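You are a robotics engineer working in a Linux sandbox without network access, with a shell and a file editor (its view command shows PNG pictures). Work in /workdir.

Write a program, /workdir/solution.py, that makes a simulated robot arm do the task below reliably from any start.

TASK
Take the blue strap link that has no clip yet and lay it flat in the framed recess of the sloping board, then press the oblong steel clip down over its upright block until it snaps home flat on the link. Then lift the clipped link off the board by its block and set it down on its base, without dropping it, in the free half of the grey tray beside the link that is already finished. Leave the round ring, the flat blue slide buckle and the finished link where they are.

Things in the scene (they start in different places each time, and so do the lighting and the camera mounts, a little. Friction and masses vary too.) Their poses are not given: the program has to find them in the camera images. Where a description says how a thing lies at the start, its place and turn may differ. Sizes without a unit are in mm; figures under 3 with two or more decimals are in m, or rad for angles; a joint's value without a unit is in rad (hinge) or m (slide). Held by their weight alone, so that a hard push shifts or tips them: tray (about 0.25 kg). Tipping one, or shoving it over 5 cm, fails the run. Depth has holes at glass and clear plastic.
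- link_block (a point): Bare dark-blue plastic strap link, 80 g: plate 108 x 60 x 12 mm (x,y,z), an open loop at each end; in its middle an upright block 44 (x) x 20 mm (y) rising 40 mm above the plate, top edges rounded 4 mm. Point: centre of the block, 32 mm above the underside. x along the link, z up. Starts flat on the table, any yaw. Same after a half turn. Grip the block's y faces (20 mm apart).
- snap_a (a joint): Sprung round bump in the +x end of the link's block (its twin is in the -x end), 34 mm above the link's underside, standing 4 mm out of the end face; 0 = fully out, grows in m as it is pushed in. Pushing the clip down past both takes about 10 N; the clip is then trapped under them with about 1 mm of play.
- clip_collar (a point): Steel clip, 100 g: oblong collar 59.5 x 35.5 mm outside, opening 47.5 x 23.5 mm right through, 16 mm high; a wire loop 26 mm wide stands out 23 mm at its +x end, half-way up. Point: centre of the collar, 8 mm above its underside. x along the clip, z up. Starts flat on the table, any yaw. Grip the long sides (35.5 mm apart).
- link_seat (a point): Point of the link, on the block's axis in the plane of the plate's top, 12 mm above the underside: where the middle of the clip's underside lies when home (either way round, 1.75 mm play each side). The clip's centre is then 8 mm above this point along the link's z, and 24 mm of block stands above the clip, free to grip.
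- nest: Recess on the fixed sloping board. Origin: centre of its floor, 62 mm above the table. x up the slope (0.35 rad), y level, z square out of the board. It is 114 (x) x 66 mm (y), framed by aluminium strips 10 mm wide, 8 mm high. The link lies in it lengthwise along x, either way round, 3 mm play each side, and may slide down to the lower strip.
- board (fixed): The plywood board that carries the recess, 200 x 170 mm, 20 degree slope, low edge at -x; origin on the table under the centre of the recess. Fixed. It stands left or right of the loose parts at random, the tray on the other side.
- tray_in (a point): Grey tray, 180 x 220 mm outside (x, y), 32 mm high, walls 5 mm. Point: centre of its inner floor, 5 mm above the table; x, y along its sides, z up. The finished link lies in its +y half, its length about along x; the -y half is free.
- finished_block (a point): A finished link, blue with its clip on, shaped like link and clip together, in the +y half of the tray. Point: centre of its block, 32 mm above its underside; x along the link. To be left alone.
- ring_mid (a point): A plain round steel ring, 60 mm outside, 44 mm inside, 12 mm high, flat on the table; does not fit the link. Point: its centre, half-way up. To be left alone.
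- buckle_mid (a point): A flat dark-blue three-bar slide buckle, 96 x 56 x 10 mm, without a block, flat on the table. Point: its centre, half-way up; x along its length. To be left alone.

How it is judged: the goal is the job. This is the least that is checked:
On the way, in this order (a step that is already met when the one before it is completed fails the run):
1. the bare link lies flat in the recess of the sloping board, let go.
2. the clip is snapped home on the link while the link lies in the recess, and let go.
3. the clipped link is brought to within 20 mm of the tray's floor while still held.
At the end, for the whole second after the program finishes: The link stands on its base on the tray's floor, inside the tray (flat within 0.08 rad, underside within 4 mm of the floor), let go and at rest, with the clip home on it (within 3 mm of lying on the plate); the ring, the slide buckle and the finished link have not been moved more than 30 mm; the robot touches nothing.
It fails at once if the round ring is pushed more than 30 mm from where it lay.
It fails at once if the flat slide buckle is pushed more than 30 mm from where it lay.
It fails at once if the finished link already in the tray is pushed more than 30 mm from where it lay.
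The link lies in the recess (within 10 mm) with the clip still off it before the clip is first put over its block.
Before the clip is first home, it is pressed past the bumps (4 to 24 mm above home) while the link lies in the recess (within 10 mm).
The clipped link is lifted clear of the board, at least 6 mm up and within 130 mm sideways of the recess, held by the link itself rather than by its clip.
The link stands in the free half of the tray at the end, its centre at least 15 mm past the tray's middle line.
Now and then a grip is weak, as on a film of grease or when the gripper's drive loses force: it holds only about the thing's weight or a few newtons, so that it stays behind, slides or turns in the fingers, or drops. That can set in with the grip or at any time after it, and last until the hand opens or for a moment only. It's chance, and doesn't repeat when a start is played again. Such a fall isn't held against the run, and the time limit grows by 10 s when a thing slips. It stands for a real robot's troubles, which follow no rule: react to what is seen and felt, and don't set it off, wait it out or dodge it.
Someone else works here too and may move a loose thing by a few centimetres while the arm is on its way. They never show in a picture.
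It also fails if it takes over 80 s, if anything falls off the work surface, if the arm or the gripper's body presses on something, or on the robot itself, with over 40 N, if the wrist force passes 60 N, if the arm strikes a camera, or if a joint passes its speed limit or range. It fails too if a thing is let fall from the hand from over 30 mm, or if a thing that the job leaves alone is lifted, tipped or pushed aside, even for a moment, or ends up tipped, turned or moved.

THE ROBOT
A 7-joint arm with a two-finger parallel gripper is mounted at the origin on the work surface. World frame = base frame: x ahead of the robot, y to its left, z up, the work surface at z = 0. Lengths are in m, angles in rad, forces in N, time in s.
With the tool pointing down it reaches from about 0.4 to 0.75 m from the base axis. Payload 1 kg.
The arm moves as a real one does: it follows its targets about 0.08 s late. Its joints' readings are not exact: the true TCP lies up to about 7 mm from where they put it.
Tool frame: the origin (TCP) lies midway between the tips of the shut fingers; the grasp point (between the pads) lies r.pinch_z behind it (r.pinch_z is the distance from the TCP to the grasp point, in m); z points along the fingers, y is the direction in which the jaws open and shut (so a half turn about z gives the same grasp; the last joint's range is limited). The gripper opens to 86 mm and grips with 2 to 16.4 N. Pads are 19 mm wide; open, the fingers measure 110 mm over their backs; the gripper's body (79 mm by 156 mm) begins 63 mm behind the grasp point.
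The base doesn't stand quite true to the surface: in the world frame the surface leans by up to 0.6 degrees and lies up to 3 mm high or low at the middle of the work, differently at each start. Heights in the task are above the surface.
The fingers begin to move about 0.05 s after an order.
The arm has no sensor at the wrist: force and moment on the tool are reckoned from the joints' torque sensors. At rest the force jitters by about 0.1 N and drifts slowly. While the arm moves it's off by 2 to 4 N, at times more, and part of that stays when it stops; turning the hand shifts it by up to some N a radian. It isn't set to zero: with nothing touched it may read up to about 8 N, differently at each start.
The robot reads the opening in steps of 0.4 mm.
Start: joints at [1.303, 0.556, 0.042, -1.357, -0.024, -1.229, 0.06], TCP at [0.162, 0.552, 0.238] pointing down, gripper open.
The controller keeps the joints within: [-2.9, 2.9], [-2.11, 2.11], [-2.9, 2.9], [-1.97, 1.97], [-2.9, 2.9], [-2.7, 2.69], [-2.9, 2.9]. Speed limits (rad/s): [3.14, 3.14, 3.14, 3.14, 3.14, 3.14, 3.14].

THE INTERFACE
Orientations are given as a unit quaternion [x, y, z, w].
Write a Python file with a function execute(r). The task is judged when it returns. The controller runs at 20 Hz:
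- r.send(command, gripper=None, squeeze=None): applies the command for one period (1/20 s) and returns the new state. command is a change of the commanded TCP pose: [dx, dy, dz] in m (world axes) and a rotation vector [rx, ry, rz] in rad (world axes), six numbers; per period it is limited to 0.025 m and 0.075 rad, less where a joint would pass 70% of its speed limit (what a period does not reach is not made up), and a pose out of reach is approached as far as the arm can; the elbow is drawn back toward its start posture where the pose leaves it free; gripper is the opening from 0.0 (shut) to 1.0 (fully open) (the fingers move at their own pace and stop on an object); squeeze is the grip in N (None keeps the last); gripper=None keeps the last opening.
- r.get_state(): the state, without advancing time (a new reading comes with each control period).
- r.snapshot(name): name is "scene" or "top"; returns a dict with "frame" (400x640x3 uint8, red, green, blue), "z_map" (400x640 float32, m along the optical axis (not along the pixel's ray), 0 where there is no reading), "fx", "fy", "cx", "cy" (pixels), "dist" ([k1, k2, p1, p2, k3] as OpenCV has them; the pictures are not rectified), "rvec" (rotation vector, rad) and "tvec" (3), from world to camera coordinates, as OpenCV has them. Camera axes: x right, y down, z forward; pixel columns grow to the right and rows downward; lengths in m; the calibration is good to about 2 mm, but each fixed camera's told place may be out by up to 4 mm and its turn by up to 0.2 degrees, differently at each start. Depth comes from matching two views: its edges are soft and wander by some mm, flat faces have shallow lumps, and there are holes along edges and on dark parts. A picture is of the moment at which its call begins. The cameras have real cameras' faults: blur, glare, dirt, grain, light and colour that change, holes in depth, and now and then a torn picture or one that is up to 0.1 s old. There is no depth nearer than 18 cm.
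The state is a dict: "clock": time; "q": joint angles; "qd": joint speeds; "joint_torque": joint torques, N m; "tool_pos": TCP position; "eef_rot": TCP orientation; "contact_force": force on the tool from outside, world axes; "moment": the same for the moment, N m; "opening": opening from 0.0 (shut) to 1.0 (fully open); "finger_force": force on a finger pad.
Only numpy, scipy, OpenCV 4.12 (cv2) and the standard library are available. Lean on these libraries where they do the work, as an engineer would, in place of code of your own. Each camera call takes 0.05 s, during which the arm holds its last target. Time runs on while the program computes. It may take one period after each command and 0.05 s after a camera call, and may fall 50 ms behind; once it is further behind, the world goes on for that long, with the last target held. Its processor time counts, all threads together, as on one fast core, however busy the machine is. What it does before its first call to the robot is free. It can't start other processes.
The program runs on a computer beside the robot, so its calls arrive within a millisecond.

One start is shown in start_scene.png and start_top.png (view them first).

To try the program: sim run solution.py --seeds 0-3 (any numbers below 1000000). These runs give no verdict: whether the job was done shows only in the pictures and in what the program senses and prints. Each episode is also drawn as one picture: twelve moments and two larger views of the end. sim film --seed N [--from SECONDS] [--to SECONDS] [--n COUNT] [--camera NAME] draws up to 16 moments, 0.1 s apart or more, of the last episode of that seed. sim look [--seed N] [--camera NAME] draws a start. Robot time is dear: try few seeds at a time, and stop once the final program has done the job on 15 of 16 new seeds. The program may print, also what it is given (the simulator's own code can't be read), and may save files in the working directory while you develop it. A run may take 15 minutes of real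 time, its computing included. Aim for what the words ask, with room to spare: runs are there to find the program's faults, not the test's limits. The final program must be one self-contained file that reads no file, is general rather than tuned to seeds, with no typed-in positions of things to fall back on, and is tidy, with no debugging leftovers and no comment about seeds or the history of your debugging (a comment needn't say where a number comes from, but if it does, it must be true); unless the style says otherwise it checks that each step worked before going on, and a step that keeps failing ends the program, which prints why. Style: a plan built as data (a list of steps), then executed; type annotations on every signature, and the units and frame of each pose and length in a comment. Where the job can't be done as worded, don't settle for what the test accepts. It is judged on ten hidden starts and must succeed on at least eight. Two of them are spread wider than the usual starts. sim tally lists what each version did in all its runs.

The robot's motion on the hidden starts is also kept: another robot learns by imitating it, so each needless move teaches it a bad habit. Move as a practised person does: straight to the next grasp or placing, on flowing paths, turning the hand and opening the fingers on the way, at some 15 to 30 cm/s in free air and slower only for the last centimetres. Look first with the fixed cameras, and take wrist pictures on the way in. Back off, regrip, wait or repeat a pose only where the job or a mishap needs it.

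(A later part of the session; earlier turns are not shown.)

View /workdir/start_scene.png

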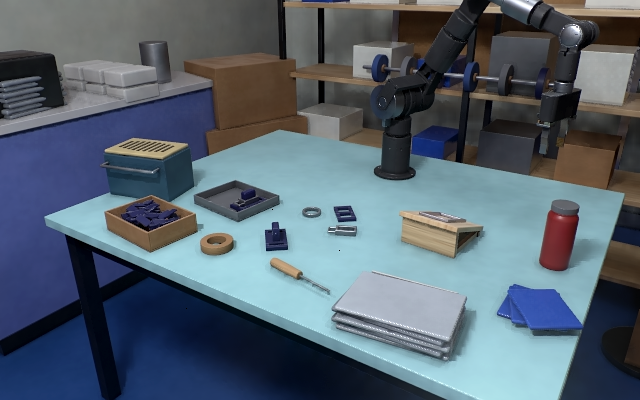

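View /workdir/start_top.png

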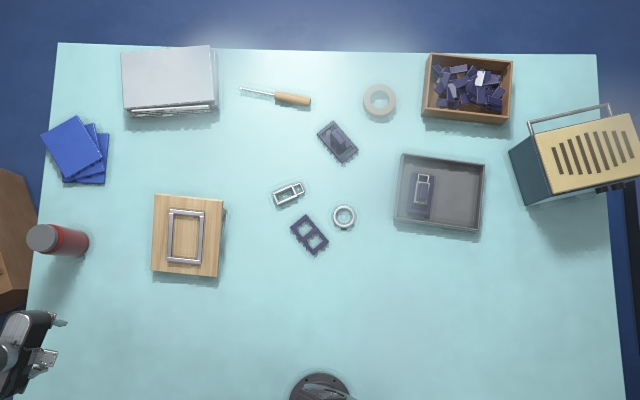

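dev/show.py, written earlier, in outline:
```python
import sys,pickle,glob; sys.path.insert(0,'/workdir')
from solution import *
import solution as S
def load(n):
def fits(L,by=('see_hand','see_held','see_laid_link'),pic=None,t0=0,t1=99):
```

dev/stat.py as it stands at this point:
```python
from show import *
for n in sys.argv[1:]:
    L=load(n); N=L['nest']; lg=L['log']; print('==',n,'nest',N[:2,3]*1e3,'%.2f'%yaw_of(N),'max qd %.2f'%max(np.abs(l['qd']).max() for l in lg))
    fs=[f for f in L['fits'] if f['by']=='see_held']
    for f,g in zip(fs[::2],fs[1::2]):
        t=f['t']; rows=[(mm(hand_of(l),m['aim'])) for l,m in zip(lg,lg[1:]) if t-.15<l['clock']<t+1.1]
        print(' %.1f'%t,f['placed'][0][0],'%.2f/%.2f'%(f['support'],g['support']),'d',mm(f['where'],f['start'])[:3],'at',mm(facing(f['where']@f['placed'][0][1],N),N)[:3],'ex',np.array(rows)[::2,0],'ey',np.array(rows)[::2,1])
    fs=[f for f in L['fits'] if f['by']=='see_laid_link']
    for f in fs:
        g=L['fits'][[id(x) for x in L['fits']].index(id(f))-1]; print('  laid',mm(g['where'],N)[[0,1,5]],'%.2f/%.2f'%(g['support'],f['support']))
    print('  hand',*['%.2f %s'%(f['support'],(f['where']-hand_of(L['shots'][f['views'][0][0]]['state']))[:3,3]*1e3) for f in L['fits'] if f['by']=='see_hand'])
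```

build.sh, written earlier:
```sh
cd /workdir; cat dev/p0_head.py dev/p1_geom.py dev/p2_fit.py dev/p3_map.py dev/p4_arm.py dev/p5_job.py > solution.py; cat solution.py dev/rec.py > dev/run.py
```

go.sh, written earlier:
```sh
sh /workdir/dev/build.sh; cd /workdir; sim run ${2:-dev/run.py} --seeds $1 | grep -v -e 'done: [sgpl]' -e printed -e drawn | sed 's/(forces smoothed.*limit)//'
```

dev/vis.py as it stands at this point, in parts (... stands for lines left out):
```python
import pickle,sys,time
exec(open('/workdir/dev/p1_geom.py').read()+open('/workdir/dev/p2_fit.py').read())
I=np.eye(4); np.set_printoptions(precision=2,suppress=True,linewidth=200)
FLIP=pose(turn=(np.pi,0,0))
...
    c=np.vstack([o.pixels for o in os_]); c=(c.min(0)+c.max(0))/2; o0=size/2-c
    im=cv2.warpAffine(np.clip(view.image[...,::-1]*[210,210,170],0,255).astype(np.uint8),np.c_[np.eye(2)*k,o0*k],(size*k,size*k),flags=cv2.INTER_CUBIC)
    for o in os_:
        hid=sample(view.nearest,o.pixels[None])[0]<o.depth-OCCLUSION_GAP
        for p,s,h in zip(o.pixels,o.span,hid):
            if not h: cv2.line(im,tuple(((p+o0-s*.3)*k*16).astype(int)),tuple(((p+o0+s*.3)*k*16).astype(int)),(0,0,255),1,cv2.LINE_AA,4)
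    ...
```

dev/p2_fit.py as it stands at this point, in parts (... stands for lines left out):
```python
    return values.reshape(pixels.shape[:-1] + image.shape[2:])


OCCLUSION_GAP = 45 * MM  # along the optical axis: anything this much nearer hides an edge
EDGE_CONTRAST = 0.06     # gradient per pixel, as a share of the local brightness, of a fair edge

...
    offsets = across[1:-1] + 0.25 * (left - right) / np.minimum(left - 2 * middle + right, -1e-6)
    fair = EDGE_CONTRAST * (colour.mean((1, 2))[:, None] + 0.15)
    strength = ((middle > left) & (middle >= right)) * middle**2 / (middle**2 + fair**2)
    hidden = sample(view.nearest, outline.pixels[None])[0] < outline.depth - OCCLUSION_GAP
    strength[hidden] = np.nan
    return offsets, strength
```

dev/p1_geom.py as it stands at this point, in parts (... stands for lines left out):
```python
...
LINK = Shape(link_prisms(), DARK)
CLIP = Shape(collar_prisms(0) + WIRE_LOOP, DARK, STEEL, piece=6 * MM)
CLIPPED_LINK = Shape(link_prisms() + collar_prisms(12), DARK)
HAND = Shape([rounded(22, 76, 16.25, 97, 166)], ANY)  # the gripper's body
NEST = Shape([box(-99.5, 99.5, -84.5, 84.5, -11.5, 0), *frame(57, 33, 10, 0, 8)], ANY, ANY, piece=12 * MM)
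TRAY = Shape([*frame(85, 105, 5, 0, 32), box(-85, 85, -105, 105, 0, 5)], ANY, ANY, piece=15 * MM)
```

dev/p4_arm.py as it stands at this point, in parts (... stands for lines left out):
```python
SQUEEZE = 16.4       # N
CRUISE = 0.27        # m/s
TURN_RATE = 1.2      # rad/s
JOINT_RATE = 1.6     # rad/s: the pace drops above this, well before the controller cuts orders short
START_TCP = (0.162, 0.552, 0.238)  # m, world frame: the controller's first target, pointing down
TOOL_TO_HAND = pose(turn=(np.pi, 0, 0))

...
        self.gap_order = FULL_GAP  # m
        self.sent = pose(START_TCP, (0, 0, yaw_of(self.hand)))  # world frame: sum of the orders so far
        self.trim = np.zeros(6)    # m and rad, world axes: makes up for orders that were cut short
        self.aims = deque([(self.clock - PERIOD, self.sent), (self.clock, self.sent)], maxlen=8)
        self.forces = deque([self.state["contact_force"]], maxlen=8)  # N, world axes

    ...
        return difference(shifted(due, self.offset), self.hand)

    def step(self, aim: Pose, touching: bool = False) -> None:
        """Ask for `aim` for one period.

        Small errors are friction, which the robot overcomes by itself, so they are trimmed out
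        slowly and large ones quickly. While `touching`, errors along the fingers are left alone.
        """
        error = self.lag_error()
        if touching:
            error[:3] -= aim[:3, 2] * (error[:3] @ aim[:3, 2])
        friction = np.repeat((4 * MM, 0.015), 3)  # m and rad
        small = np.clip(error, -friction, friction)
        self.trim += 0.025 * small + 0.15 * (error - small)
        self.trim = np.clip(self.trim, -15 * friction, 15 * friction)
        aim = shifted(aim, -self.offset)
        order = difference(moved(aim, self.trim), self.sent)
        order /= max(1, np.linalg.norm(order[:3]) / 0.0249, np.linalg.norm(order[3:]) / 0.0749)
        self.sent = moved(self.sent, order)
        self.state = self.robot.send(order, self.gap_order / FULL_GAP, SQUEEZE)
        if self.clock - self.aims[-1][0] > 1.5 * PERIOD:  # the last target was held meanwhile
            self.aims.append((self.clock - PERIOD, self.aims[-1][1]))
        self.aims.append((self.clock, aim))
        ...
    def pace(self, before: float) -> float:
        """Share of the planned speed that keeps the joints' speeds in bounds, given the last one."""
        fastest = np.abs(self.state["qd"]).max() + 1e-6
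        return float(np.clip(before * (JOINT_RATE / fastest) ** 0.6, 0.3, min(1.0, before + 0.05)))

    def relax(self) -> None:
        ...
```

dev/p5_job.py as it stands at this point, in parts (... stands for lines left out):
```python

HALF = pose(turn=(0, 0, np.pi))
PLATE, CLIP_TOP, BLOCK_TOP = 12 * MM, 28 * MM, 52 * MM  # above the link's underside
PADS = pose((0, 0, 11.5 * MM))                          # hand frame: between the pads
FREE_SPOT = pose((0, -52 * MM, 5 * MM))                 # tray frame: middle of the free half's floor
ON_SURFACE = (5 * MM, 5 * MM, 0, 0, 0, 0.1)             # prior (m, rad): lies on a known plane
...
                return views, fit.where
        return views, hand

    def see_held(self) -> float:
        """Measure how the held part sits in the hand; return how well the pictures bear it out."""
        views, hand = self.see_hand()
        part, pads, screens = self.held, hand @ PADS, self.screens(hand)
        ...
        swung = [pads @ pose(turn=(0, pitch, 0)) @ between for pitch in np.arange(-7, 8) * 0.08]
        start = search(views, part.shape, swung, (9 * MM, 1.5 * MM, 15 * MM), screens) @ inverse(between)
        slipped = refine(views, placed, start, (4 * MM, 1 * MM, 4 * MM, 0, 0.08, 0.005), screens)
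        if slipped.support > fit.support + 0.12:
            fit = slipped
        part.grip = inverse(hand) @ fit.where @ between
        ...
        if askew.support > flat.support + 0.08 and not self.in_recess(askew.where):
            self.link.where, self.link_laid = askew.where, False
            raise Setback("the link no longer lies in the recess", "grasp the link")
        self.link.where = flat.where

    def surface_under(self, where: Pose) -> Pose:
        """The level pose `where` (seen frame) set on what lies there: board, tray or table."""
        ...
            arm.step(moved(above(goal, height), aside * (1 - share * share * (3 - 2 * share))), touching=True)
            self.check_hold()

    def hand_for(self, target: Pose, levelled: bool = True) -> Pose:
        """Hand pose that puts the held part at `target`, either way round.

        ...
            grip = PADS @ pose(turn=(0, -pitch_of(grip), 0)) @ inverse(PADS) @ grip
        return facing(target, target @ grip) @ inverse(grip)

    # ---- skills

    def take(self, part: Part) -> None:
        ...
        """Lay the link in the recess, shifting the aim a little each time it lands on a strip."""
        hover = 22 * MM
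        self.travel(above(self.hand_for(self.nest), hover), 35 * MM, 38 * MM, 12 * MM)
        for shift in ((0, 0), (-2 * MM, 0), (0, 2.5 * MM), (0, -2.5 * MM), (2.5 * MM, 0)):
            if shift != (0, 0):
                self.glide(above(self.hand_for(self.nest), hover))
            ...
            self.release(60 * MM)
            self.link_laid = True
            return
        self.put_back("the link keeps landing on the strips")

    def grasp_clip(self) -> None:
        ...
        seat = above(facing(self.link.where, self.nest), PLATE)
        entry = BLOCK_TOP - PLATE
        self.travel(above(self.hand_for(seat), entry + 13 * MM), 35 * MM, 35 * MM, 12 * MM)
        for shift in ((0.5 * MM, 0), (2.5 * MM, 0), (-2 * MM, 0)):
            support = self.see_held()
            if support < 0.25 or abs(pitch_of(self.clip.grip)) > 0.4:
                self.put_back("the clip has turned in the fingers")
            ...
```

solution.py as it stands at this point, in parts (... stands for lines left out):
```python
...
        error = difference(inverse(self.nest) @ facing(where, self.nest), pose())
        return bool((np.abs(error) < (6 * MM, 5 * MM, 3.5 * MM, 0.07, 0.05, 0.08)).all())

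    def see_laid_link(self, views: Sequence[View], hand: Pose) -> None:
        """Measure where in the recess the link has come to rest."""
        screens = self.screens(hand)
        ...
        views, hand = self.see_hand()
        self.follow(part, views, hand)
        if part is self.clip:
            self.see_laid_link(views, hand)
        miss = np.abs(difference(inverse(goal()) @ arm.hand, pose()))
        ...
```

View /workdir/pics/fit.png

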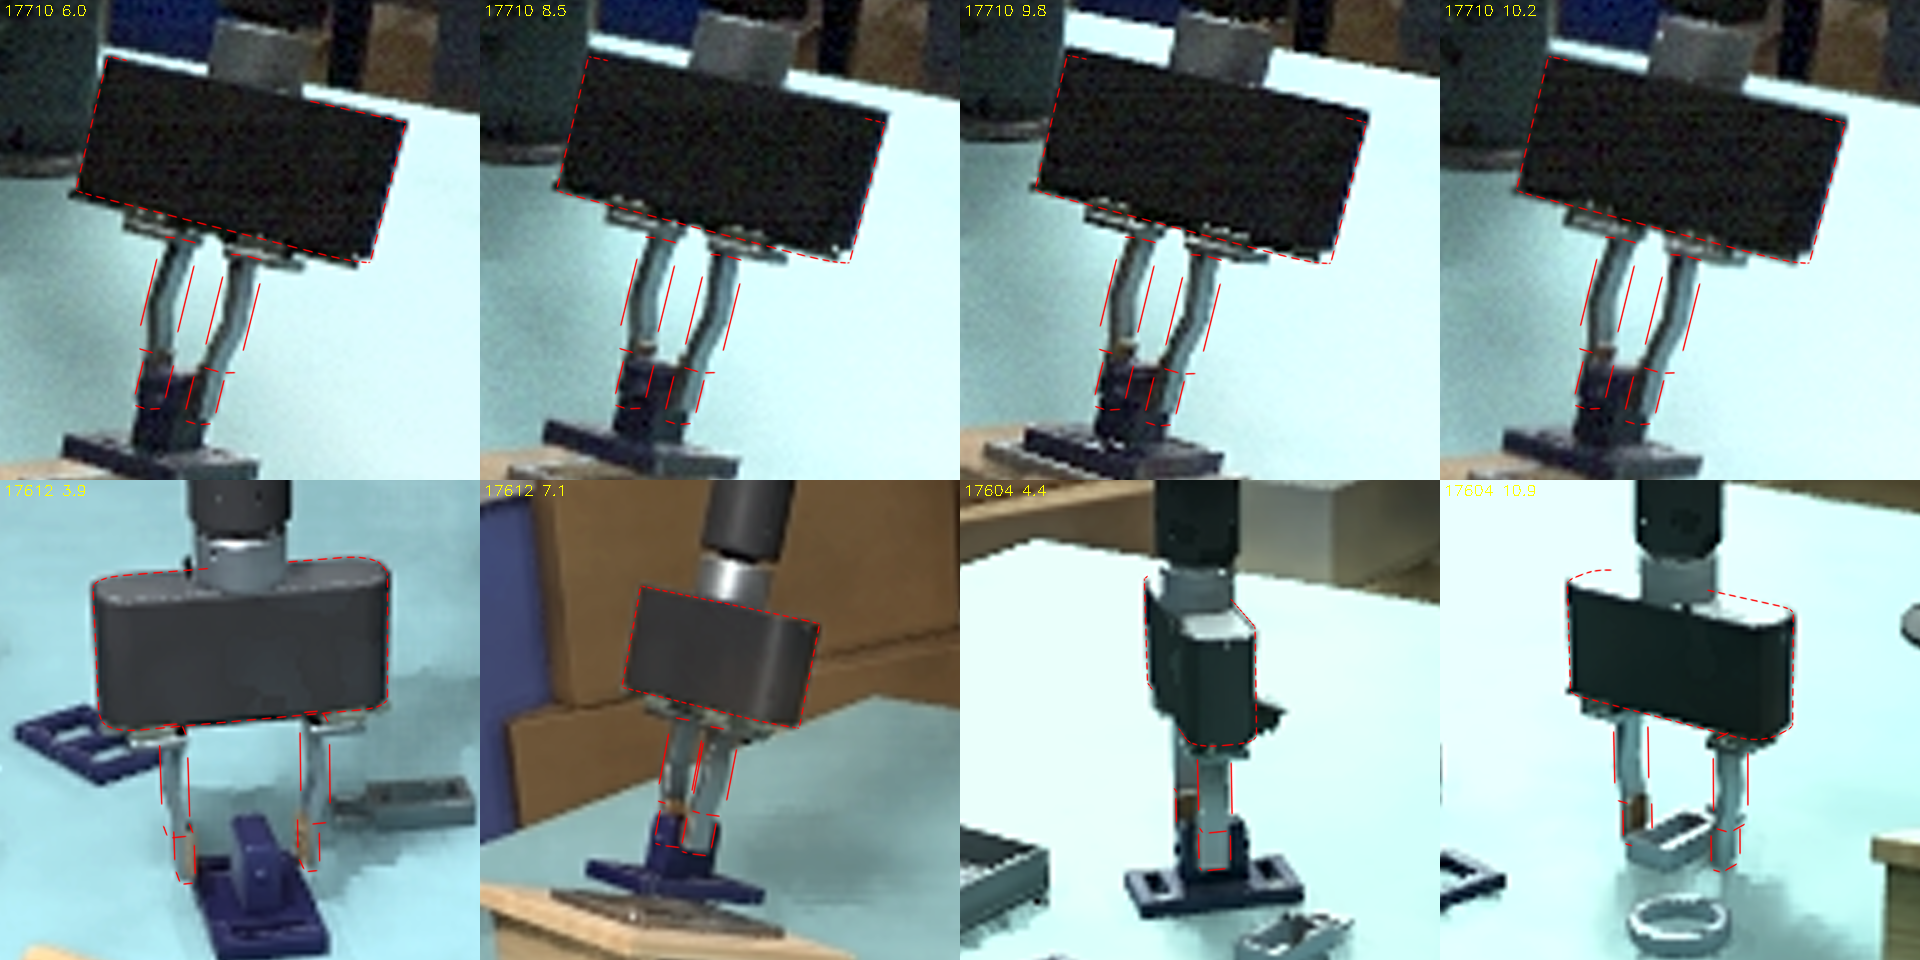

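```bash
cd /workdir; python3 - <<'E'
s=open('dev/p2_fit.py').read()
s=s.replace("[0] < outline.depth - OCCLUSION_GAP","[0] < outline.depth.min() - OCCLUSION_GAP").replace("OCCLUSION_GAP = 45 * MM  # along the optical axis: anything this much nearer hides an edge","OCCLUSION_GAP = 55 * MM  # along the optical axis: anything this far in front of a shape hides it")
open('dev/p2_fit.py','w').write(s)
E
sed -i 's/<o.depth-OCC/<o.depth.min()-OCC/' dev/vis.py; sh dev/build.sh; cat > dev/t11.py <<'E'
from show import *
sets=[]
for n in('17710','17612','17604','17605','16967','16937','16938','16502'):
    L=load(n)
    for f in L['fits']:
        if f['by'] in('see_hand','both_views'):
            i=f['views'][0][0]; a,b=hand_of(L['shots'][i]['state']),hand_of(L['shots'][i+1]['state'])
            sets.append((n,np.linalg.norm((f['where']-L['nest'])[:2,3])<.06,[View(L['shots'][i]['shot'],c) for i,c in f['views']],moved(a,difference(b,a)/2),L['nest']))
B=rounded(22,76,16.25,97,166)
for name,S in dict(plain=Shape([B],ANY),rim=Shape([B],ANY,ANY),rail=Shape([B,box(-8,8,-77,77,94,97)],ANY),railrim=Shape([B,box(-8,8,-77,77,94,97)],ANY,ANY),rail2=Shape([B,box(-15,15,-77,77,95,97)],ANY,ANY),dark=Shape([B],DARK)).items():
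    o={}; sup=[]
    for n,atn,V,h,N in sets:
        f=refine(V,[(S,I)],search(V,S,[h],(.016,)*3),(.005,)*3+(0,)*3); sup.append(f.support); o.setdefault((n,atn),[]).append((f.where-h)[:3,3]@N[:3,:3]*1e3)
    with np.printoptions(precision=2):
        print(name,'%.2f'%np.mean(sup),'nest sd',np.sqrt(np.mean([np.var(v,0,ddof=1) for k,v in o.items() if k[1]],0)),'table sd',np.sqrt(np.mean([np.var(v,0,ddof=1) for k,v in o.items() if not k[1]],0)),'17710',np.std(o['17710',1],0),'mean',np.mean([np.mean(v,0) for k,v in o.items() if k[1]],0),np.mean([np.mean(v,0) for k,v in o.items() if not k[1]],0))
E
python3 dev/t11.py
```

```text
plain 0.68 nest sd [0.56 0.5  0.5 ] table sd [0.81 1.24 1.36] 17710 [0.27 0.35 0.62] mean [ 3.74 -2.19  2.3 ] [ 5.13 -3.02  2.47]
rim 0.65 nest sd [0.47 0.32 0.33] table sd [0.71 1.14 0.67] 17710 [0.52 0.48 0.5 ] mean [ 3.2  -2.29  2.43] [ 5.57 -2.68  2.67]
rail 0.63 nest sd [0.56 0.62 0.66] table sd [1.01 1.43 1.25] 17710 [0.32 0.46 0.72] mean [ 3.64 -2.28  1.93] [ 5.27 -3.05  2.64]
railrim 0.62 nest sd [0.44 0.51 0.53] table sd [0.82 1.22 0.69] 17710 [0.58 0.6  0.54] mean [ 3.2  -2.23  2.18] [ 5.57 -2.76  2.67]
rail2 0.62 nest sd [0.5  0.64 0.48] table sd [0.81 1.08 0.83] 17710 [0.5  0.49 0.61] mean [ 3.28 -2.2   2.24] [ 5.6  -2.64  2.68]
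dark 0.62 nest sd [1.48 1.09 0.46] table sd [0.89 1.48 1.01] 17710 [0.18 0.24 0.55] mean [ 2.68 -2.73  1.72] [ 4.65 -3.68  2.64]
```

```bash
cd /workdir; sed -i 's/97, 166)\], ANY)/97, 166)], ANY, ANY)/' dev/p1_geom.py; sh dev/build.sh; cat > dev/t12.py <<'E'
from show import *
ims=[]
N2={'cur':NEST,'frame':Shape(frame(57,33,10,0,8),ANY,ANY,piece=.012),'board':Shape([NEST.prisms[0]],ANY,ANY,piece=.012),'b100':Shape([box(-100,100,-85,85,-12,0)],ANY,ANY,piece=.012)}
for n in('17612','17604','17605','17710','16937','16938','16502'):
    L=load(n); N=L['nest']; V0=View(L['shots'][0]['shot'],I)
    f=[f for f in L['fits'] if f['by'] in('see_laid_link','seat_link')][0]; V=[View(L['shots'][i]['shot'],c) for i,c in f['views']]
    out=[f"{k} {mm(refine([V0],[(S,I)],N,ON_SURFACE).where,N)[[0,1,5]]}" for k,S in N2.items()]
    a=settle(V[1:],LINK,[N],.005); b=settle(V,LINK,[N],.005)
    print(n,*out,'link top',mm(a.where,N)[[0,1,5]],'both',mm(b.where,N)[[0,1,5]])
    ims+=[draw(V0,[(N2['frame'],N)],64,7,n),draw(V[1],[(LINK,a.where)],64,7,n)]
sheet(ims[:12],4,'fit')
E
python3 dev/t12.py
```

View /workdir/pics/fit.png

```text
17612 cur [-0.  -0.  -0.4] frame [-0.3  0.4  4.4] board [ 0.2  0.2 -0.5] b100 [ 0.1  0.3 -1.4] link top [-5.  -0.6  0.4] both [-4.9 -0.6  0.7]
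17604 cur [-0.   0.  -0.6] frame [-0.3  0.4  1.1] board [-0.4  0.1 -2.3] b100 [-0.7  0.2 -1.9] link top [ -2.8   1.7 -20. ] both [ -2.7   1.1 -17.7]
17605 cur [-0.   0.   0.7] frame [-1.2 -0.2  9.1] board [ 0.2 -0.1 -1.7] b100 [ 0.1 -0.1 -1.9] link top [-2.7 -0.5  1.2] both [-2.6 -0.7  2.5]
17710 cur [ 0.  -0.   1.2] frame [-0.4  0.7 -1.3] board [-0.  -0.1  1.5] b100 [-0.3 -0.3  2.6] link top [-2.   1.3  1.9] both [-2.3  2.2  0.9]
16937 cur [-0.   0.   0.6] frame [-1.   2.8 -6.7] board [-0.1 -0.4  0.6] b100 [-0.4 -0.8 -0. ] link top [-2.4  0.2 -1.9] both [-2.5  0.5 -0.5]
16938 cur [ 0.1  0.  -0.2] frame [0.9 0.2 1.7] board [-0.1  0.1 -0.4] b100 [0.1 0.2 0.5] link top [-4.5 -1.7 -8.7] both [-4.5 -1.7 -7.6]
16502 cur [-0.   0.   0.3] frame [-1.7  1.7 -4.3] board [ 0.2 -0.1  1.6] b100 [ 0.2 -0.3  1.8] link top [-4.1  0.8  3.4] both [-3.9  0.7  6.9]
```

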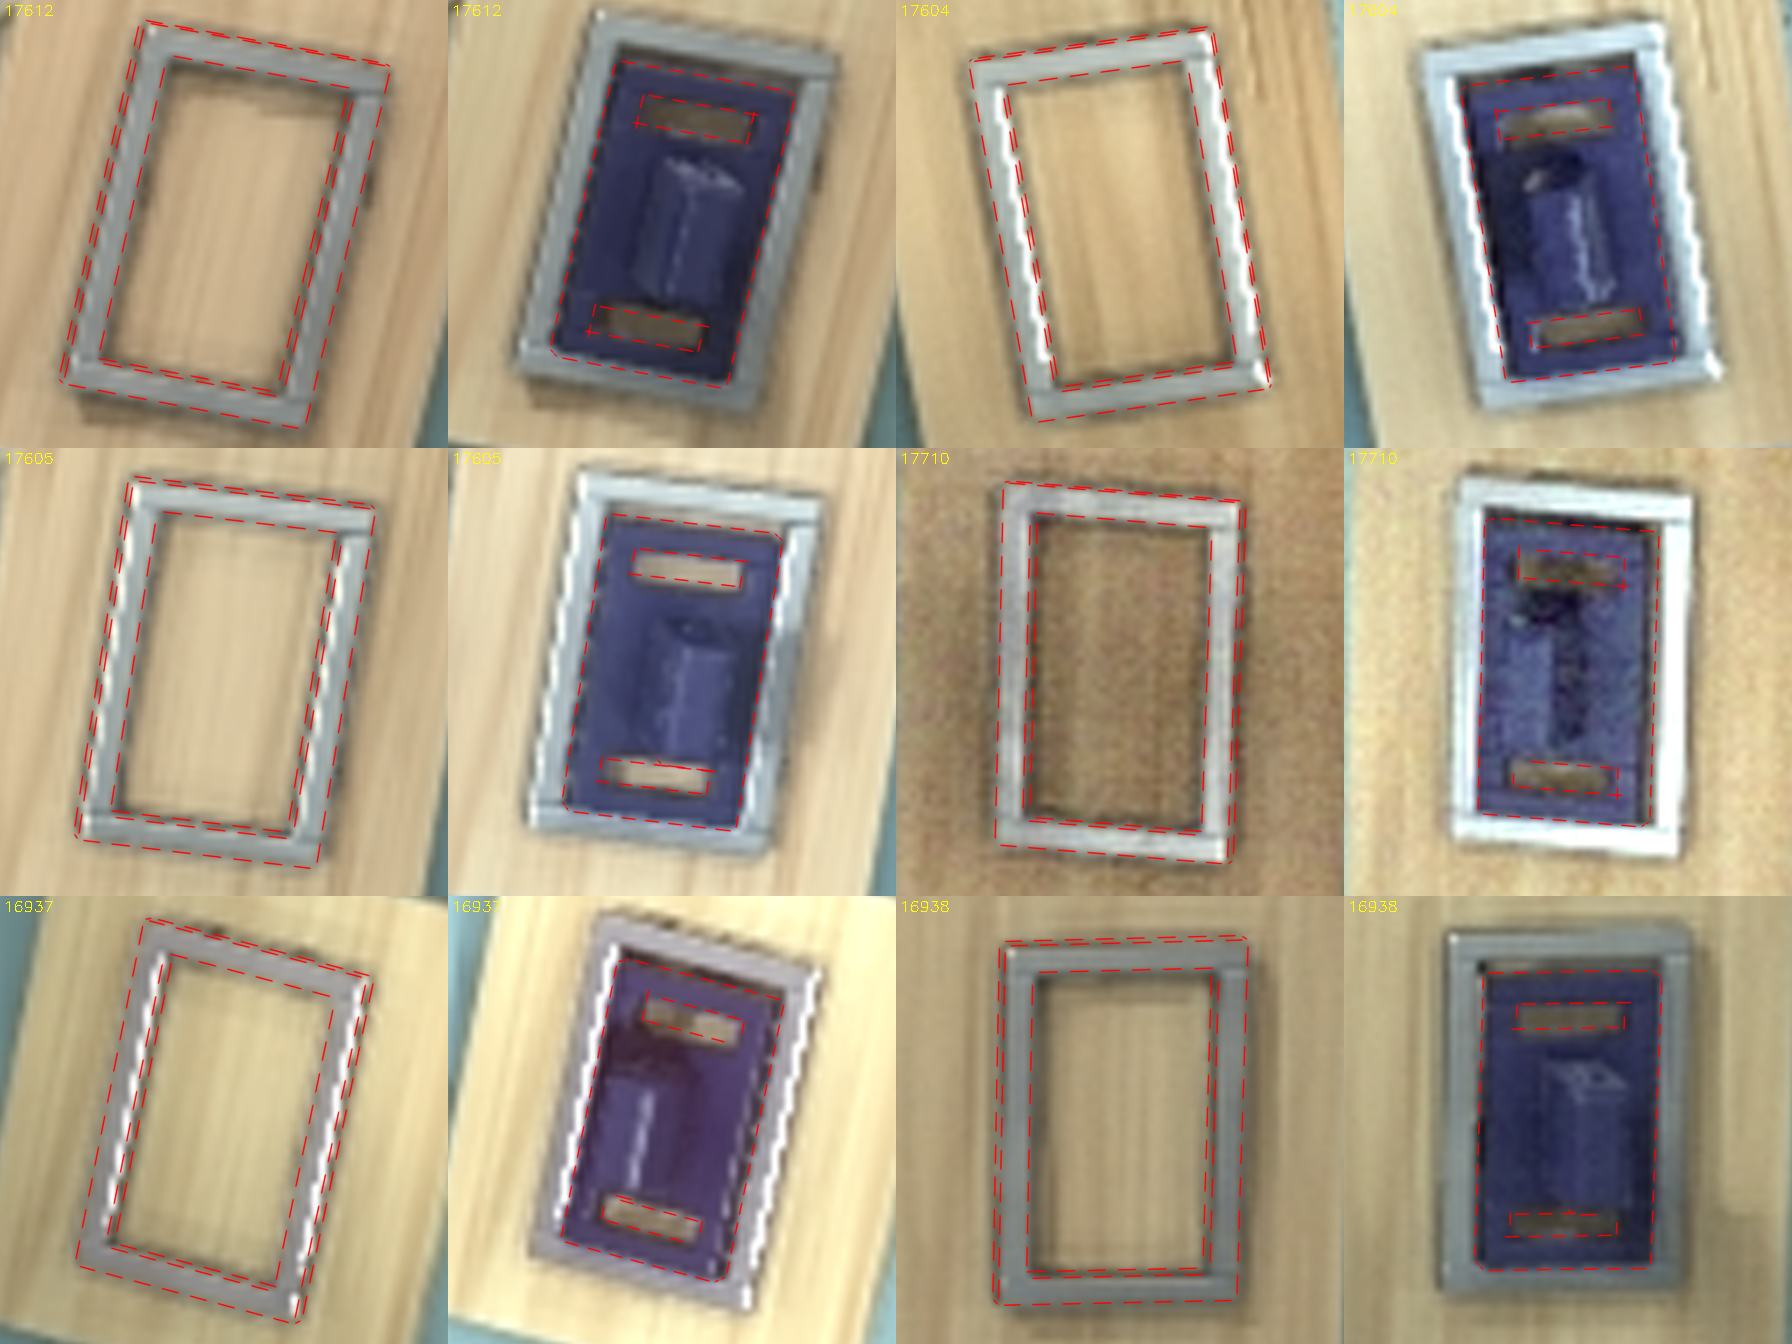

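```bash
cd /workdir; cat > dev/ed.py <<'E'
class F:
    def __init__(s,n): s.n='/workdir/dev/'+n; s.s=open(s.n).read()
    def rep(s,a,b):
        assert s.s.count(a)==1,(s.s.count(a),a); s.s=s.s.replace(a,b); return s
    def cut(s,a,b,new):
        i=s.s.index(a); j=s.s.index(b,i); s.s=s.s[:i]+new+s.s[j:]; return s
    def __enter__(s): return s
    def __exit__(s,t,*a):
        if t is None: open(s.n,'w').write(s.s)
E
cd dev; python3 - <<'E'
from ed import F
with F('p4_arm.py') as f:
    f.rep("JOINT_RATE = 1.6 ","JOINT_RATE = 1.5 ")
    f.rep("START_TCP = (","FOLDED_ELBOW = 1.9   # rad: near its stop, where the other joints must swing fast\nSTART_TCP = (")
    f.rep("        self.aims = deque","        self.doubt = 0.0           # 1 just after orders may have been cut short, then fading\n        self.aims = deque")
    f.cut('        """Ask for `aim`','        aim = shifted(aim, -self.offset)','''        """Ask for `aim` for one period.

        The robot lags by some mm at speed and settles by itself, so only gross errors are trimmed
        out until the hand is slow. While `touching`, errors along the fingers are left alone.
        """
        error = self.lag_error()
        if touching:
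            error[:3] -= aim[:3, 2] * (error[:3] @ aim[:3, 2])
        if np.abs(self.state["qd"]).max() > 1.3 * JOINT_RATE:
            self.doubt = 1.0
        usual = np.repeat((9 * MM, 0.035), 3)  # m and rad
        small = np.clip(error, -usual, usual)
        self.trim += 0.15 * (error - small)
        if np.linalg.norm(difference(aim, self.aim)[:3]) < 0.05 * PERIOD:
            self.trim += (0.025 + 0.13 * self.doubt) * small
            self.doubt *= 0.93
        self.trim = np.clip(self.trim, -7 * usual, 7 * usual)
''')
    f.rep("        return float(np.clip(before * (JOINT_RATE / fastest) ** 0.6, 0.3, min(1.0, before + 0.05)))",'''        most = min(1.0, before + 0.05) if abs(self.state["q"][3]) < FOLDED_ELBOW else max(0.7, before - 0.1)
        return float(np.clip(before * (JOINT_RATE / fastest) ** 0.6, 0.3, min(most, before + 0.05)))''')
    f.rep("most = min(1.0, before + 0.05) if","most = 1.0 if")
with F('p5_job.py') as f:
    f.rep('''    def see_held(self) -> float:
        """Measure how the held part sits in the hand; return how well the pictures bear it out."""''','''    def see_held(self, knocked: bool = False) -> float:
        """Measure how the held part sits in the hand; return how well the pictures bear it out.

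        Unless it was `knocked`, it takes clear evidence to believe that it has slid or swung.
        """''')
    f.rep("fit.support + 0.12","fit.support + (0.02 if knocked else 0.12)")
    f.rep("        self.link.where = flat.where\n",'''        left = (inverse(self.nest) @ self.link.where)[1, 3]  # m: across the slope, where it was let go
        x, y, _ = apply(inverse(self.nest), flat.where[:3, 3])
        x = -PLAY if x < -PLAY / 2 else min(x, PLAY)  # most often it slides down to the lower strip
        self.link.where = self.nest @ pose((x, np.clip((left + y) / 2, -PLAY, PLAY), 0))
''')
    f.rep("PADS = pose(","PLAY = 3 * MM                                           # of the link in the recess, each side\nPADS = pose(")
    f.cut("        for shift in ((0, 0), (-2 * MM","        self.put_back(\"the link keeps",'''        shifts = [(0, 0), (0, 0), (1.7 * MM, 1.7 * MM), (-1.7 * MM, -1.7 * MM)]  # nest frame
        for attempt in range(len(shifts)):
            self.see_held(knocked=attempt > 0)
            height = self.descend(self.hand_for(self.nest @ pose((*shifts[attempt], 0))), 11 * MM, SET_LINK)
            print("link stop", height / MM)
            self.link.grip = self.levelled_grip()
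            seated = abs(height) < 2.5 * MM
            if not seated:
                self.see_held(knocked=True)
                seated = self.in_recess(self.arm.hand @ self.link.grip)
            if seated:
                self.release(60 * MM)
                self.link_laid = True
                return
            landed = (inverse(self.nest) @ self.arm.hand @ self.link.grip)[:2, 3]
            shifts[1] = -1.2 * MM * landed / np.linalg.norm(landed)
            self.glide(above(self.hand_for(self.nest), hover))
''')
    f.cut("    def hand_for(","    # ---- skills",'''    def levelled_grip(self) -> Pose:
        """The held part's pose in the hand once it has swung back square between the pads."""
        return PADS @ pose(turn=(0, -pitch_of(self.held.grip), 0)) @ inverse(PADS) @ self.held.grip

    def hand_for(self, target: Pose, levelled: bool = True) -> Pose:
        """Hand pose that puts the held part at `target` (seen frame), either way round.

        With `levelled`, a part that has swung in the fingers is left to swing back as it lands.
        """
        grip = self.levelled_grip() if levelled else self.held.grip
        return facing(target, target @ grip) @ inverse(grip)

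''')
    f.rep("        for shift in ((0.5 * MM, 0), (2.5 * MM, 0), (-2 * MM, 0)):\n            support = self.see_held()","        for attempt, shift in enumerate([(0.6 * MM, 0), (2 * MM, 1 * MM), (-1 * MM, -1 * MM)]):  # link frame\n            support = self.see_held(knocked=attempt > 0)")
E
cd ..; sh dev/go.sh 5-12 | tee out.txt; python3 dev/stat.py $(grep -o 'log .*' out.txt | cut -c5-)
```

```text
seed 5: ran (27.49 s, 0.19 s of it while the program computed)
  peaks : {'wrist_N': 14.56, 'joint_speed': 0.68}
    link stop 0.40466420830570504
    clip stop 1.1155282023020823
    tray stop -0.8976485289139552
     26.2 s  done: withdraw
    log 37_-29_17973
seed 6: ran (50.95 s, 0.65 s of it while the program computed)
  peaks : {'wrist_N': 15.02, 'joint_speed': 0.48}
      4.3 s  could not lay the link in the recess: the link slipped out of the fingers
    link stop 5.310050423803669
    link stop 4.594759636682294
    link stop 4.731028813743487
    link stop 4.546224185351972
     19.4 s  could not lay the link in the recess: the link keeps landing on the strips
    link stop 5.2904526217900925
    link stop 4.431152754022963
    link stop 4.595804420208502
    link stop 4.578708821719027
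     34.7 s  could not lay the link in the recess: the link keeps landing on the strips
    link stop 5.153380755542073
    link stop 9.245118533297584
    link stop 4.859695517312606
    link stop 4.906970489747586
     49.6 s  could not lay the link in the recess: the link keeps landing on the strips
    Giving up: 'lay the link in the recess' failed 4 times, last because the link keeps landing on the strips.
    log 60_36_18125
seed 7: ran (30.42 s, 0.28 s of it while the program computed)
  peaks : {'wrist_N': 17.48, 'joint_speed': 0.33}
    link stop 4.532240224476847
    link stop 7.815132920501622
    link stop 8.136279780532856
    link stop 0.007513998887473394
    clip stop -1.1122152411320863
    tray stop 0.8101140803744646
     29.1 s  done: withdraw
    log 46_-36_17995
seed 8: ran (23.37 s, 0.28 s of it while the program computed)
  peaks : {'wrist_N': 17.38, 'joint_speed': 0.27}; upsets: ['link was moved 16 mm at 3.3 s']
    link stop 0.8690565536661615
    clip stop 0.26489900892978646
    tray stop -1.197183727153682
     22.1 s  done: withdraw
    log 48_26_17963
seed 9: ran (24.66 s, 0.26 s of it while the program computed)
  peaks : {'wrist_N': 15.47, 'joint_speed': 0.51}; upsets: ['link was moved 22 mm at 3.5 s']
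    link stop 0.6886544067700242
    clip stop -0.17667179644725167
    tray stop 10.173643274510875
     23.4 s  done: withdraw
    log 41_-39_18045
seed 10: ran (25.07 s, 0.32 s of it while the program computed)
  peaks : {'wrist_N': 12.72, 'joint_speed': 0.32}
    link stop 1.9434376405936815
    clip stop 1.5096074861774
    tray stop 0.09615806126282711
     23.8 s  done: withdraw
    log 53_38_18042
seed 11: ran (25.54 s, 0.24 s of it while the program computed)
  peaks : {'wrist_N': 15.81, 'joint_speed': 0.46}
    link stop 1.787601927098835
    clip stop 0.9463839296426357
    tray stop -1.313441225814692
     24.2 s  done: withdraw
    log 46_38_18071
seed 12: ran (23.22 s, 0.17 s of it while the program computed)
  peaks : {'wrist_N': 15.02, 'joint_speed': 0.23}
    link stop 4.712874287824908
    link stop 0.04535079525613828
    clip stop -2.207855977990308
    tray stop -2.9378500277463524
     21.9 s  done: withdraw
    log 60_-24_18139
8 run
== 37_-29_17973 nest [ 378.2 -297.6] -0.14 max qd 2.11
 7.5 LINK 0.66/0.70 d [-0.9 -1.5  1.8] at [-7.4 -2.9 21.5] ex [-1.3 -2.3 -5.5 -8.4 -5.2 -3.  -1.3 -0.   1.1  1.7  1.1  0.8] ey [ 0.3 -0.8 -2.9 -3.1 -0.8 -0.5 -0.3  0.1  1.1  1.6  1.5  1.4]
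 17.2 CLIP 0.53/0.53 d [0.2 0.5 0.3] at [-1.8  1.1 65.9] ex [ 0.3  0.8  0.7  0.7  1.1  1.4  1.6  1.1  0.1 -0.3 -0.4 -0.1] ey [-0.4 -0.3 -0.4 -0.9 -1.  -1.1 -1.1 -0.5 -0.3 -0.3 -0.2 -0.3]
  laid [-2.7 -0.1  2.5] 0.71/0.72
  hand 0.69 [ 1.4 -4.1  2.5] 0.64 [-2.9 -5.1 -0.4] 0.63 [ 3.7 -2.5  1.8] 0.60 [-2.2 -4.6  0.5]
== 60_36_18125 nest [600.5 364. ] -0.07 max qd 1.49
 8.5 LINK 0.53/0.55 d [0.3 0.7 2.3] at [-1.6  1.8 26.8] ex [ 1.4 -1.2 -2.6  0.5  0.9 -0.3  0.6  0.8  2.4  1.3  1.4] ey [ 2.1  0.6  0.  -1.1  0.   0.4  0.2  0.1  1.7  1.8  1.8]
 9.6 LINK 0.40/0.50 d [ 1.9 -0.6  3.1] at [3.3 1.2 7.4] ex [ 1.4  0.8 -3.9 -0.7  1.3 -0.8 -0.2 -0.6  0.9  2. ] ey [ 1.8  1.  -3.3 -1.5 -1.2  0.8 -0.1 -0.3  0.5  0.6]
 10.1 LINK 0.47/0.48 d [-0.4  0.8  0.7] at [ 2.8  0.4 22.8] ex [ 0.5 -0.2 -0.4 -0.1  1.6  2.1  0.6  0.9 -0.   0.3  0.5] ey [-0.6  0.4 -0.3  0.   0.6  0.5 -0.2  0.9  0.1  0.3  0.6]
 11.3 LINK 0.49/0.54 d [ 1.6 -0.6  2.9] at [1.1 0.4 7.4] ex [ 0.5  0.2 -4.4 -1.9  0.2 -0.8 -1.6 -0.9  0.6] ey [ 0.5  0.5 -2.1 -0.8 -0.8 -0.2 -0.5 -2.1 -1.6]
 11.9 LINK 0.54/0.54 d [-0.2  1.   0.8] at [ 2.9  1.2 22.7] ex [ 0.2 -1.6 -1.4  0.3 -0.4 -0.3  0.1 -0.1 -0.2  0.3  0.5] ey [-0.1 -0.6 -1.3 -2.1 -1.5 -0.3  0.1 -0.1 -0.1  0.6  0.9]
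 13.1 LINK 0.44/0.50 d [ 1.7 -0.5  3.1] at [4.3 2.2 8. ] ex [ 0.5  0.7 -0.   2.8  3.4  0.4  0.7 -1.8 -0.1 -0.6] ey [ 0.9  1.2  0.1 -0.1 -0.9  0.4  1.6 -0.   4.1  2.5]
 13.6 LINK 0.44/0.49 d [-0.1  0.5  1. ] at [ 5.5 -0.6 23.3] ex [ 2.2  1.8 -1.2 -1.2  0.1 -0.6  1.  -0.2  0.4 -0.2 -0.4] ey [-0.8  2.5 -0.4  2.   4.2  1.1  1.4  0.6  0.4 -0.3 -0.3]
 14.9 LINK 0.46/0.55 d [ 1.6 -1.   2.7] at [ 0.6 -2.   6.9] ex [ 0.1  0.1 -0.7 -2.3  1.1  0.9 -0.6 -0.5  4.4  7.8  8.6  8. ] ey [ 0.3  0.1 -1.4 -2.8 -3.3 -3.1 -1.  -0.8  6.3 13.6 15.5 12. ]
 23.9 LINK 0.55/0.58 d [0.8 0.6 2.3] at [ 2.4  2.4 27.6] ex [ 1.5  0.9 -0.4 -0.8  0.2  0.1  0.6  0.9  2.4  1.3  1.2] ey [ 2.   0.6  0.4 -0.7 -0.4 -0.3  0.   0.1  1.1  1.3  1.4]
 25.1 LINK 0.45/0.55 d [ 1.5 -0.8  3.1] at [2.6 0.7 7.3] ex [ 1.2  0.9 -4.  -2.2  0.4 -0.3 -0.1 -0.8  1.6  2. ] ey [ 1.4  1.  -3.  -1.7 -1.1 -0.2 -0.4 -0.3  0.4  0.2]
 25.6 LINK 0.48/0.49 d [-0.8  0.2  0.5] at [ 2.6  0.  22.3] ex [ 0.2  0.5 -1.   0.4  2.   1.9  0.9  0.8 -0.1 -0.5  0.5] ey [-0.6 -0.1 -0.6  0.1  0.4  0.1  0.2  0.7 -0.2 -0.5  0.5]
 26.9 LINK 0.46/0.50 d [2.5 0.4 3.4] at [1.3 1.  7.7] ex [ 0.5  0.3 -4.  -1.7  0.8 -1.3 -1.7 -1.3  0.3 -0.9] ey [ 0.6  0.8 -2.  -1.3 -0.8  0.5 -0.7 -2.2 -1.6 -1.2]
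 27.5 LINK 0.47/0.47 d [-0.4  0.5  0.4] at [ 2.7  0.4 22.7] ex [ 0.5 -1.6 -1.8 -0.3 -0.3 -0.3  0.2 -0.1 -0.1  0.4  0.4] ey [-0.4 -0.2 -1.4 -2.1 -1.4 -0.3  0.1 -0.2 -0.1  0.6  0.7]
 28.6 LINK 0.41/0.52 d [ 1.8 -0.5  3. ] at [4.7 2.3 7.6] ex [ 0.4  0.7  0.3  3.2  3.3  0.7  0.9 -1.3 -0.4 -0. ] ey [ 0.7  1.1  0.2 -0.2 -0.7  0.5  1.4  0.6  3.1  3.1]
 29.1 LINK 0.51/0.55 d [-0.1  0.5  1. ] at [ 5.5 -0.2 23.4] ex [ 2.1  1.1 -0.  -1.3  0.3 -0.3  0.9  0.2  0.3 -0.1 -0.3] ey [-0.6  1.2  1.1  1.2  3.8  1.8  1.5  1.   0.5 -0.2 -0.1]
 30.4 LINK 0.53/0.63 d [ 2.2 -0.9  2.5] at [ 1.1 -2.   7.1] ex [ 0.1 -0.2 -2.1 -0.9  1.1  0.3 -1.2  1.1  6.5  8.7  7.7  8.2] ey [ 0.3 -0.4 -2.1 -3.2 -4.3 -2.  -1.3  1.2 11.  15.  14.4  9.3]
 39.3 LINK 0.56/0.59 d [1.  0.4 2.1] at [ 2.5  2.2 27.6] ex [ 1.5  1.  -0.3 -0.7  0.4  0.3  0.8  1.2  1.7  0.7  0.9] ey [ 2.   0.6  0.4 -0.5 -0.3 -0.3  0.1  0.2  0.9  1.   1.2]
 40.4 LINK 0.46/0.48 d [ 1.3 -0.6  3.4] at [2.2 0.6 7.4] ex [ 0.9  1.3 -3.  -1.6  1.  -3.4 -3.5 -1.5 -1.8] ey [ 1.2  1.  -2.7 -2.  -1.3 -1.5 -2.5 -2.6 -1.2]
 41.0 LINK 0.42/0.44 d [0.1 0.1 0.6] at [ 1.  -1.  21.5] ex [ 1.  -3.4 -3.5 -1.5 -1.8 -1.   0.6  1.7  3.5  4.2  4.3] ey [-1.3 -1.5 -2.5 -2.6 -1.2 -0.6  0.3  0.9  1.8  2.   2.1]
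 42.1 LINK 0.48/0.55 d [ 1.3  1.2 -1.2] at [3.8 2.9 8.8] ex [ 4.3  1.3 -1.5  1.9 -0.6 -1.4 -2.5 -1.6 -1.3 -0.2] ey [ 2.1  0.1 -0.8 -0.5  0.3 -0.3  0.4 -0.3 -0.9  0.2]
 42.5 LINK 0.52/0.52 d [-1.2 -0.1  0.5] at [ 2.1 -0.1 22.9] ex [ 2.3 -1.1 -2.1 -2.3 -1.5 -0.6 -0.1 -0.2  1.4  0.4] ey [-0.7 -0.4  0.3 -0.  -0.8 -0.1  0.3 -0.2  1.2  1.5]
 43.6 LINK 0.45/0.48 d [2.5 0.1 3.2] at [4.  2.5 8.2] ex [ 0.6  0.4 -1.5  1.3  3.   1.   2.2 -0.5 -0.3  0.3] ey [ 1.6  1.6 -0.2 -0.  -0.8  0.   0.3 -0.7  0.7  3.4]
 44.1 LINK 0.46/0.52 d [-0.2  0.7  1. ] at [ 7.3  0.2 23. ] ex [ 2.2  1.9  1.3 -1.1  0.4 -0.3  0.2  0.7  0.4  0.4 -0.2] ey [-1.4  0.3  0.3 -0.8  2.5  3.2  1.7  1.2  0.9  0.4 -0.2]
 45.5 LINK 0.55/0.58 d [ 1.7 -0.8  2.8] at [ 1.1 -1.9  7.4] ex [ 0.1 -0.4 -3.2 -3.1 -0.  -1.  -1.6 -1.   5.6  8.   5.4] ey [ 0.3 -0.3 -2.  -3.5 -6.5 -3.8 -1.8 -2.   7.6 18.5 19.6]
  hand 0.70 [ 4.3 -0.4  4. ] 0.71 [ 4.3 -0.5  4.3] 0.67 [ 1.  -1.2  3.5] 0.66 [ 1.4 -1.   3.5] 0.65 [ 1.3 -0.8  3.5] 0.65 [ 1.8 -0.8  3.5] 0.65 [ 1.8 -0.5  3.6] 0.62 [ 2.2 -0.7  3.6] 0.67 [ 1.1 -0.8  3.6] 0.65 [ 2.1 -0.7  3.5] 0.74 [ 4.4 -0.4  4.3] 0.68 [ 1.5 -1.2  3.7] 0.64 [ 1.5 -0.9  3.4] 0.67 [ 1.7 -0.5  3.7] 0.63 [ 1.4 -1.   3.3] 0.66 [ 1.1 -0.6  3.4] 0.62 [ 2.2 -0.7  3.5] 0.65 [ 1.5 -0.7  3.5] 0.67 [ 2.4 -0.6  3.6] 0.73 [ 4.3 -0.4  4.3] 0.66 [ 1.4 -1.1  3.7] 0.64 [ 1.5 -0.9  3.4] 0.64 [ 1.2 -0.7  3.2] 0.63 [ 0.6 -1.2  3.4] 0.65 [ 1.2 -0.7  3.6] 0.62 [ 0.7 -1.6  3.1] 0.65 [ 0.9 -0.8  3.6] 0.66 [ 2.3 -0.7  3.6]
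== 46_-36_17995 nest [ 469.  -367.4] -0.17 max qd 1.04
 7.2 LINK 0.74/0.77 d [-0.5 -0.9  1.3] at [-4.7 -3.4 25.2] ex [-0.7 -0.3 -1.9 -1.5  0.3 -0.3  0.3  0.7  1.   1.   0.6] ey [ 0.6  0.  -3.  -3.  -0.4 -1.3 -0.   0.2 -0.7 -0.4 -1. ]
 8.1 LINK 0.46/0.60 d [ 1.1 -0.5  2.4] at [ 2.2 -1.3  6.4] ex [ 0.8  0.9  0.1  1.4  3.6  1.2  0.5  0.1  0.2 -0.3  1. ] ey [-0.4 -0.5 -0.8  0.2  0.5  0.  -0.4 -1.3 -2.7 -1.5  0.2]
 8.7 LINK 0.78/0.78 d [ 0.8 -0.3 -0.1] at [ 4.5 -0.6 21.5] ex [ 1.2  0.5  0.1  0.2 -0.3  1.   0.5  1.   1.1  0.9] ey [ 0.  -0.4 -1.3 -2.7 -1.5  0.2  0.7  0.7 -0.3 -0.1]
 9.6 LINK 0.69/0.68 d [-0.5  0.6 -0.1] at [0.3 1.5 7.8] ex [ 1.1  0.4 -3.4  0.2 -1.2 -1.4 -2.6 -1.3 -1.9 -3. ] ey [-0.3  0.3  4.4  3.4  2.7  0.6 -0.9 -3.  -3.7 -3.5]
 10.2 LINK 0.74/0.75 d [ 0.3 -0.3  0.4] at [-0.6  0.8 22. ] ex [-0.7 -1.8 -2.3 -1.  -3.  -1.9 -0.4 -0.   0.1 -0.   0.2] ey [ 1.3 -0.3 -1.9 -3.6 -3.7 -2.9 -1.1 -0.8 -0.   0.8  0.6]
 11.3 LINK 0.69/0.66 d [-0.2  0.4 -0.4] at [1.8 2.8 8.1] ex [ 0.2  0.7  1.1  4.6  3.9  2.1  1.3  0.5 -0.9 -0.4] ey [ 0.6  1.3  4.4  1.8  1.6  1.2 -0.3 -3.9 -2.5 -1.2]
 11.8 LINK 0.78/0.79 d [ 0.4 -0.3  0.4] at [ 4.1  1.  22.1] ex [ 3.9  2.1  1.3  0.5 -0.9 -0.4 -0.1 -0.4 -0.6 -1.  -0.6] ey [ 1.6  1.2 -0.3 -3.9 -2.5 -1.2 -0.9 -0.3  0.1  0.4  0.3]
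 20.1 CLIP 0.54/0.55 d [1.3 0.3 1.2] at [-2.1  0.7 68.9] ex [-0.6  0.8  0.9  0.4  0.6  0.9  0.9  1.   1.2  1.   1. ] ey [ 0.4  0.4  0.  -0.6 -0.4 -0.5 -0.5  0.1 -0.3 -0.6 -0.6]
  laid [-5.1  0.   1.4] 0.57/0.61
  hand 0.69 [ 5.5 -3.6  4.3] 0.70 [ 1.3 -5.7  3.3] 0.68 [ 1.1 -6.2  3. ] 0.69 [ 0.4 -6.4  2.9] 0.69 [ 1.2 -6.1  3. ] 0.68 [ 1.  -6.4  3. ] 0.70 [ 1.1 -6.1  3.1] 0.68 [ 0.8 -6.4  2.8] 0.64 [ 6.  -2.9  4.1] 0.69 [ 1.3 -5.5  3.2]
== 48_26_17963 nest [485.3 266.9] 0.17 max qd 0.85
 7.6 LINK 0.60/0.66 d [-0.8 -0.1  1.5] at [-0.9  3.  24.8] ex [ 0.   0.7  0.4  1.2  1.7 -0.   0.7 -0.2 -0.2 -0.5 -0.1 -0.2] ey [-0.4  0.8  2.7  0.4  0.4  0.3  0.3  0.  -0.1 -0.3 -0.1 -0.1]
 13.5 CLIP 0.36/0.45 d [ 2.5 -1.2 -0. ] at [-0.8 -1.2 66.4] ex [-0.8  2.   2.8  2.1  1.6  0.9  0.8 -0.3 -0.3 -0.3 -0.4] ey [-1.2 -0.4  1.8  2.2  0.8  0.6  0.6  0.2  0.  -0.  -0.1]
  laid [-2.7  0.9 -8.3] 0.50/0.54
  hand 0.71 [ 2.6 -6.5  7. ] 0.55 [ 2.  -4.   6.6] 0.66 [ 3.4 -5.4  6. ] 0.58 [ 2.1 -3.3  6.4]
== 41_-39_18045 nest [ 414.  -397.3] 0.16 max qd 1.59
 7.5 LINK 0.71/0.71 d [ 0.6 -1.3  1.2] at [-1.7 -2.3 25.9] ex [ 0.8  1.3 -0.8 -0.6 -0.8 -0.2  0.3  0.7  0.5  0.  -0.  -0.3] ey [-0.2 -1.2 -2.3 -1.3 -1.  -0.   0.2  0.7  0.9  0.3  0.  -0. ]
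 14.6 CLIP 0.52/0.53 d [ 2.4 -0.6  1. ] at [-1.2 -0.7 67.8] ex [-0.2  0.9  1.1  0.7  0.7  0.7  0.3  0.5  0.2  0.2  0.1] ey [ 1.  -0.4 -1.2 -1.5 -0.8 -1.2 -0.5 -0.9 -0.4 -0.5 -0.4]
  laid [-3.4 -1.1  2.9] 0.77/0.79
  hand 0.64 [ 7.4 -3.   1.5] 0.55 [ 4.  -3.5  0.7] 0.61 [ 8.8 -2.1  3.2] 0.60 [ 3.2 -3.8  1. ]
== 53_38_18042 nest [537.9 387.8] -0.21 max qd 0.98
 7.5 LINK 0.62/0.63 d [-1.1  0.4  1.1] at [-2.   3.6 26.6] ex [ 1.9 -0.3 -3.1 -0.4  0.6 -0.8 -0.1  0.4  0.4  0.4  0.4] ey [ 0.9  0.1  2.5 -2.1 -1.3  0.3 -0.2 -0.2  0.3  0.3  0.2]
 14.9 CLIP 0.50/0.50 d [1.7 0.5 1.9] at [ 0.1  3.3 69.2] ex [ 0.9  1.7  0.1 -0.4  0.  -0.1 -0.1 -0.1 -0.2 -0.2 -0.1] ey [ 1.5  1.7  0.2 -0.2 -0.2 -0.3 -0.2 -0.2 -0.2 -0.1 -0.1]
  laid [-1.6  1.1  1.6] 0.64/0.72
  hand 0.75 [ 6.  -0.7 -2.3] 0.66 [ 4.2  1.7 -1.3] 0.65 [ 5.4 -1.4 -1.3] 0.65 [ 5.5  2.4 -0.9]
== 46_38_18071 nest [464.8 385.1] -0.28 max qd 1.45
 6.7 LINK 0.64/0.66 d [-3.   0.5  2. ] at [-5.7  2.7 25.8] ex [ 0.9 -0.6 -5.1  0.   1.1 -1.1 -0.1  0.3  0.3  0.5  0.1] ey [ 0.9 -0.1  2.  -2.4 -1.8  0.1 -0.4 -0.3  0.3 -0.1  0. ]
 14.9 CLIP 0.36/0.38 d [ 1.6 -0.1 -0.1] at [-3.4  1.6 66.5] ex [-2.6 -1.3  0.1  0.3  0.6  1.4  1.1  0.9  0.5  0.1  0.2  0. ] ey [ 0.7  1.3  1.5  1.8  1.4  1.8  1.2  0.4  0.6 -0.5 -0.4 -0.4]
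  laid [-2.5  0.7  1.9] 0.63/0.74
  hand 0.52 [ 0.7 -2.1  1.4] 0.63 [-1.4  0.   0.9] 0.60 [-2.4 -5.4  1.3] 0.57 [-0.8  0.5  2.1]
== 60_-24_18139 nest [ 603. -241.] -0.19 max qd 0.73
 6.2 LINK 0.76/0.78 d [ 0.1 -0.3  2. ] at [-4.5 -5.3 26. ] ex [-0.2 -0.7 -1.2 -0.8  0.   0.1  1.2  0.6  2.3  0.7  0.9] ey [ 0.3 -1.3 -3.7 -3.3 -1.  -0.6  1.3  2.8  0.9  0.2 -0.2]
 7.4 LINK 0.54/0.67 d [1.7 0.1 2. ] at [ 3.4 -0.8  6.7] ex [ 0.9  1.   1.6 -1.   1.9  0.2  0.6  1.6  2.   0.4  1.1] ey [-0.2 -0.2 -0.5  0.5  0.2 -1.   1.2  0.1 -0.8  0.3 -0.3]
 7.9 LINK 0.75/0.76 d [-0.4 -0.6  0.8] at [ 3.9  0.9 21.3] ex [ 1.9  0.2  0.6  1.6  2.   0.4  1.1 -1.  -1.2 -2.1 -1.7 -0.6] ey [ 0.2 -1.   1.2  0.1 -0.8  0.3 -0.3  0.1  0.2  0.2  0.1  0.1]
 13.8 CLIP 0.67/0.74 d [ 0.5 -0.2  1.5] at [-1.7 -0.5 68.8] ex [ 0.2  1.4  1.7  1.5  1.3  2.   1.2  0.2  0.6 -0.6 -0.8] ey [ 0.3 -0.1 -0.4  0.1 -0.2 -0.5 -0.2 -0.1 -0.3 -0.  -0.1]
  laid [-4.3 -0.4 -3.4] 0.48/0.52
  hand 0.71 [3.5 2.1 1.9] 0.64 [-1.5 -2.1  0.7] 0.70 [-1.3 -2.8  1.2] 0.61 [-0.6 -1.4  0.5] 0.70 [2.4 1.8 2.1] 0.68 [-0.6 -2.2  1.1]
```

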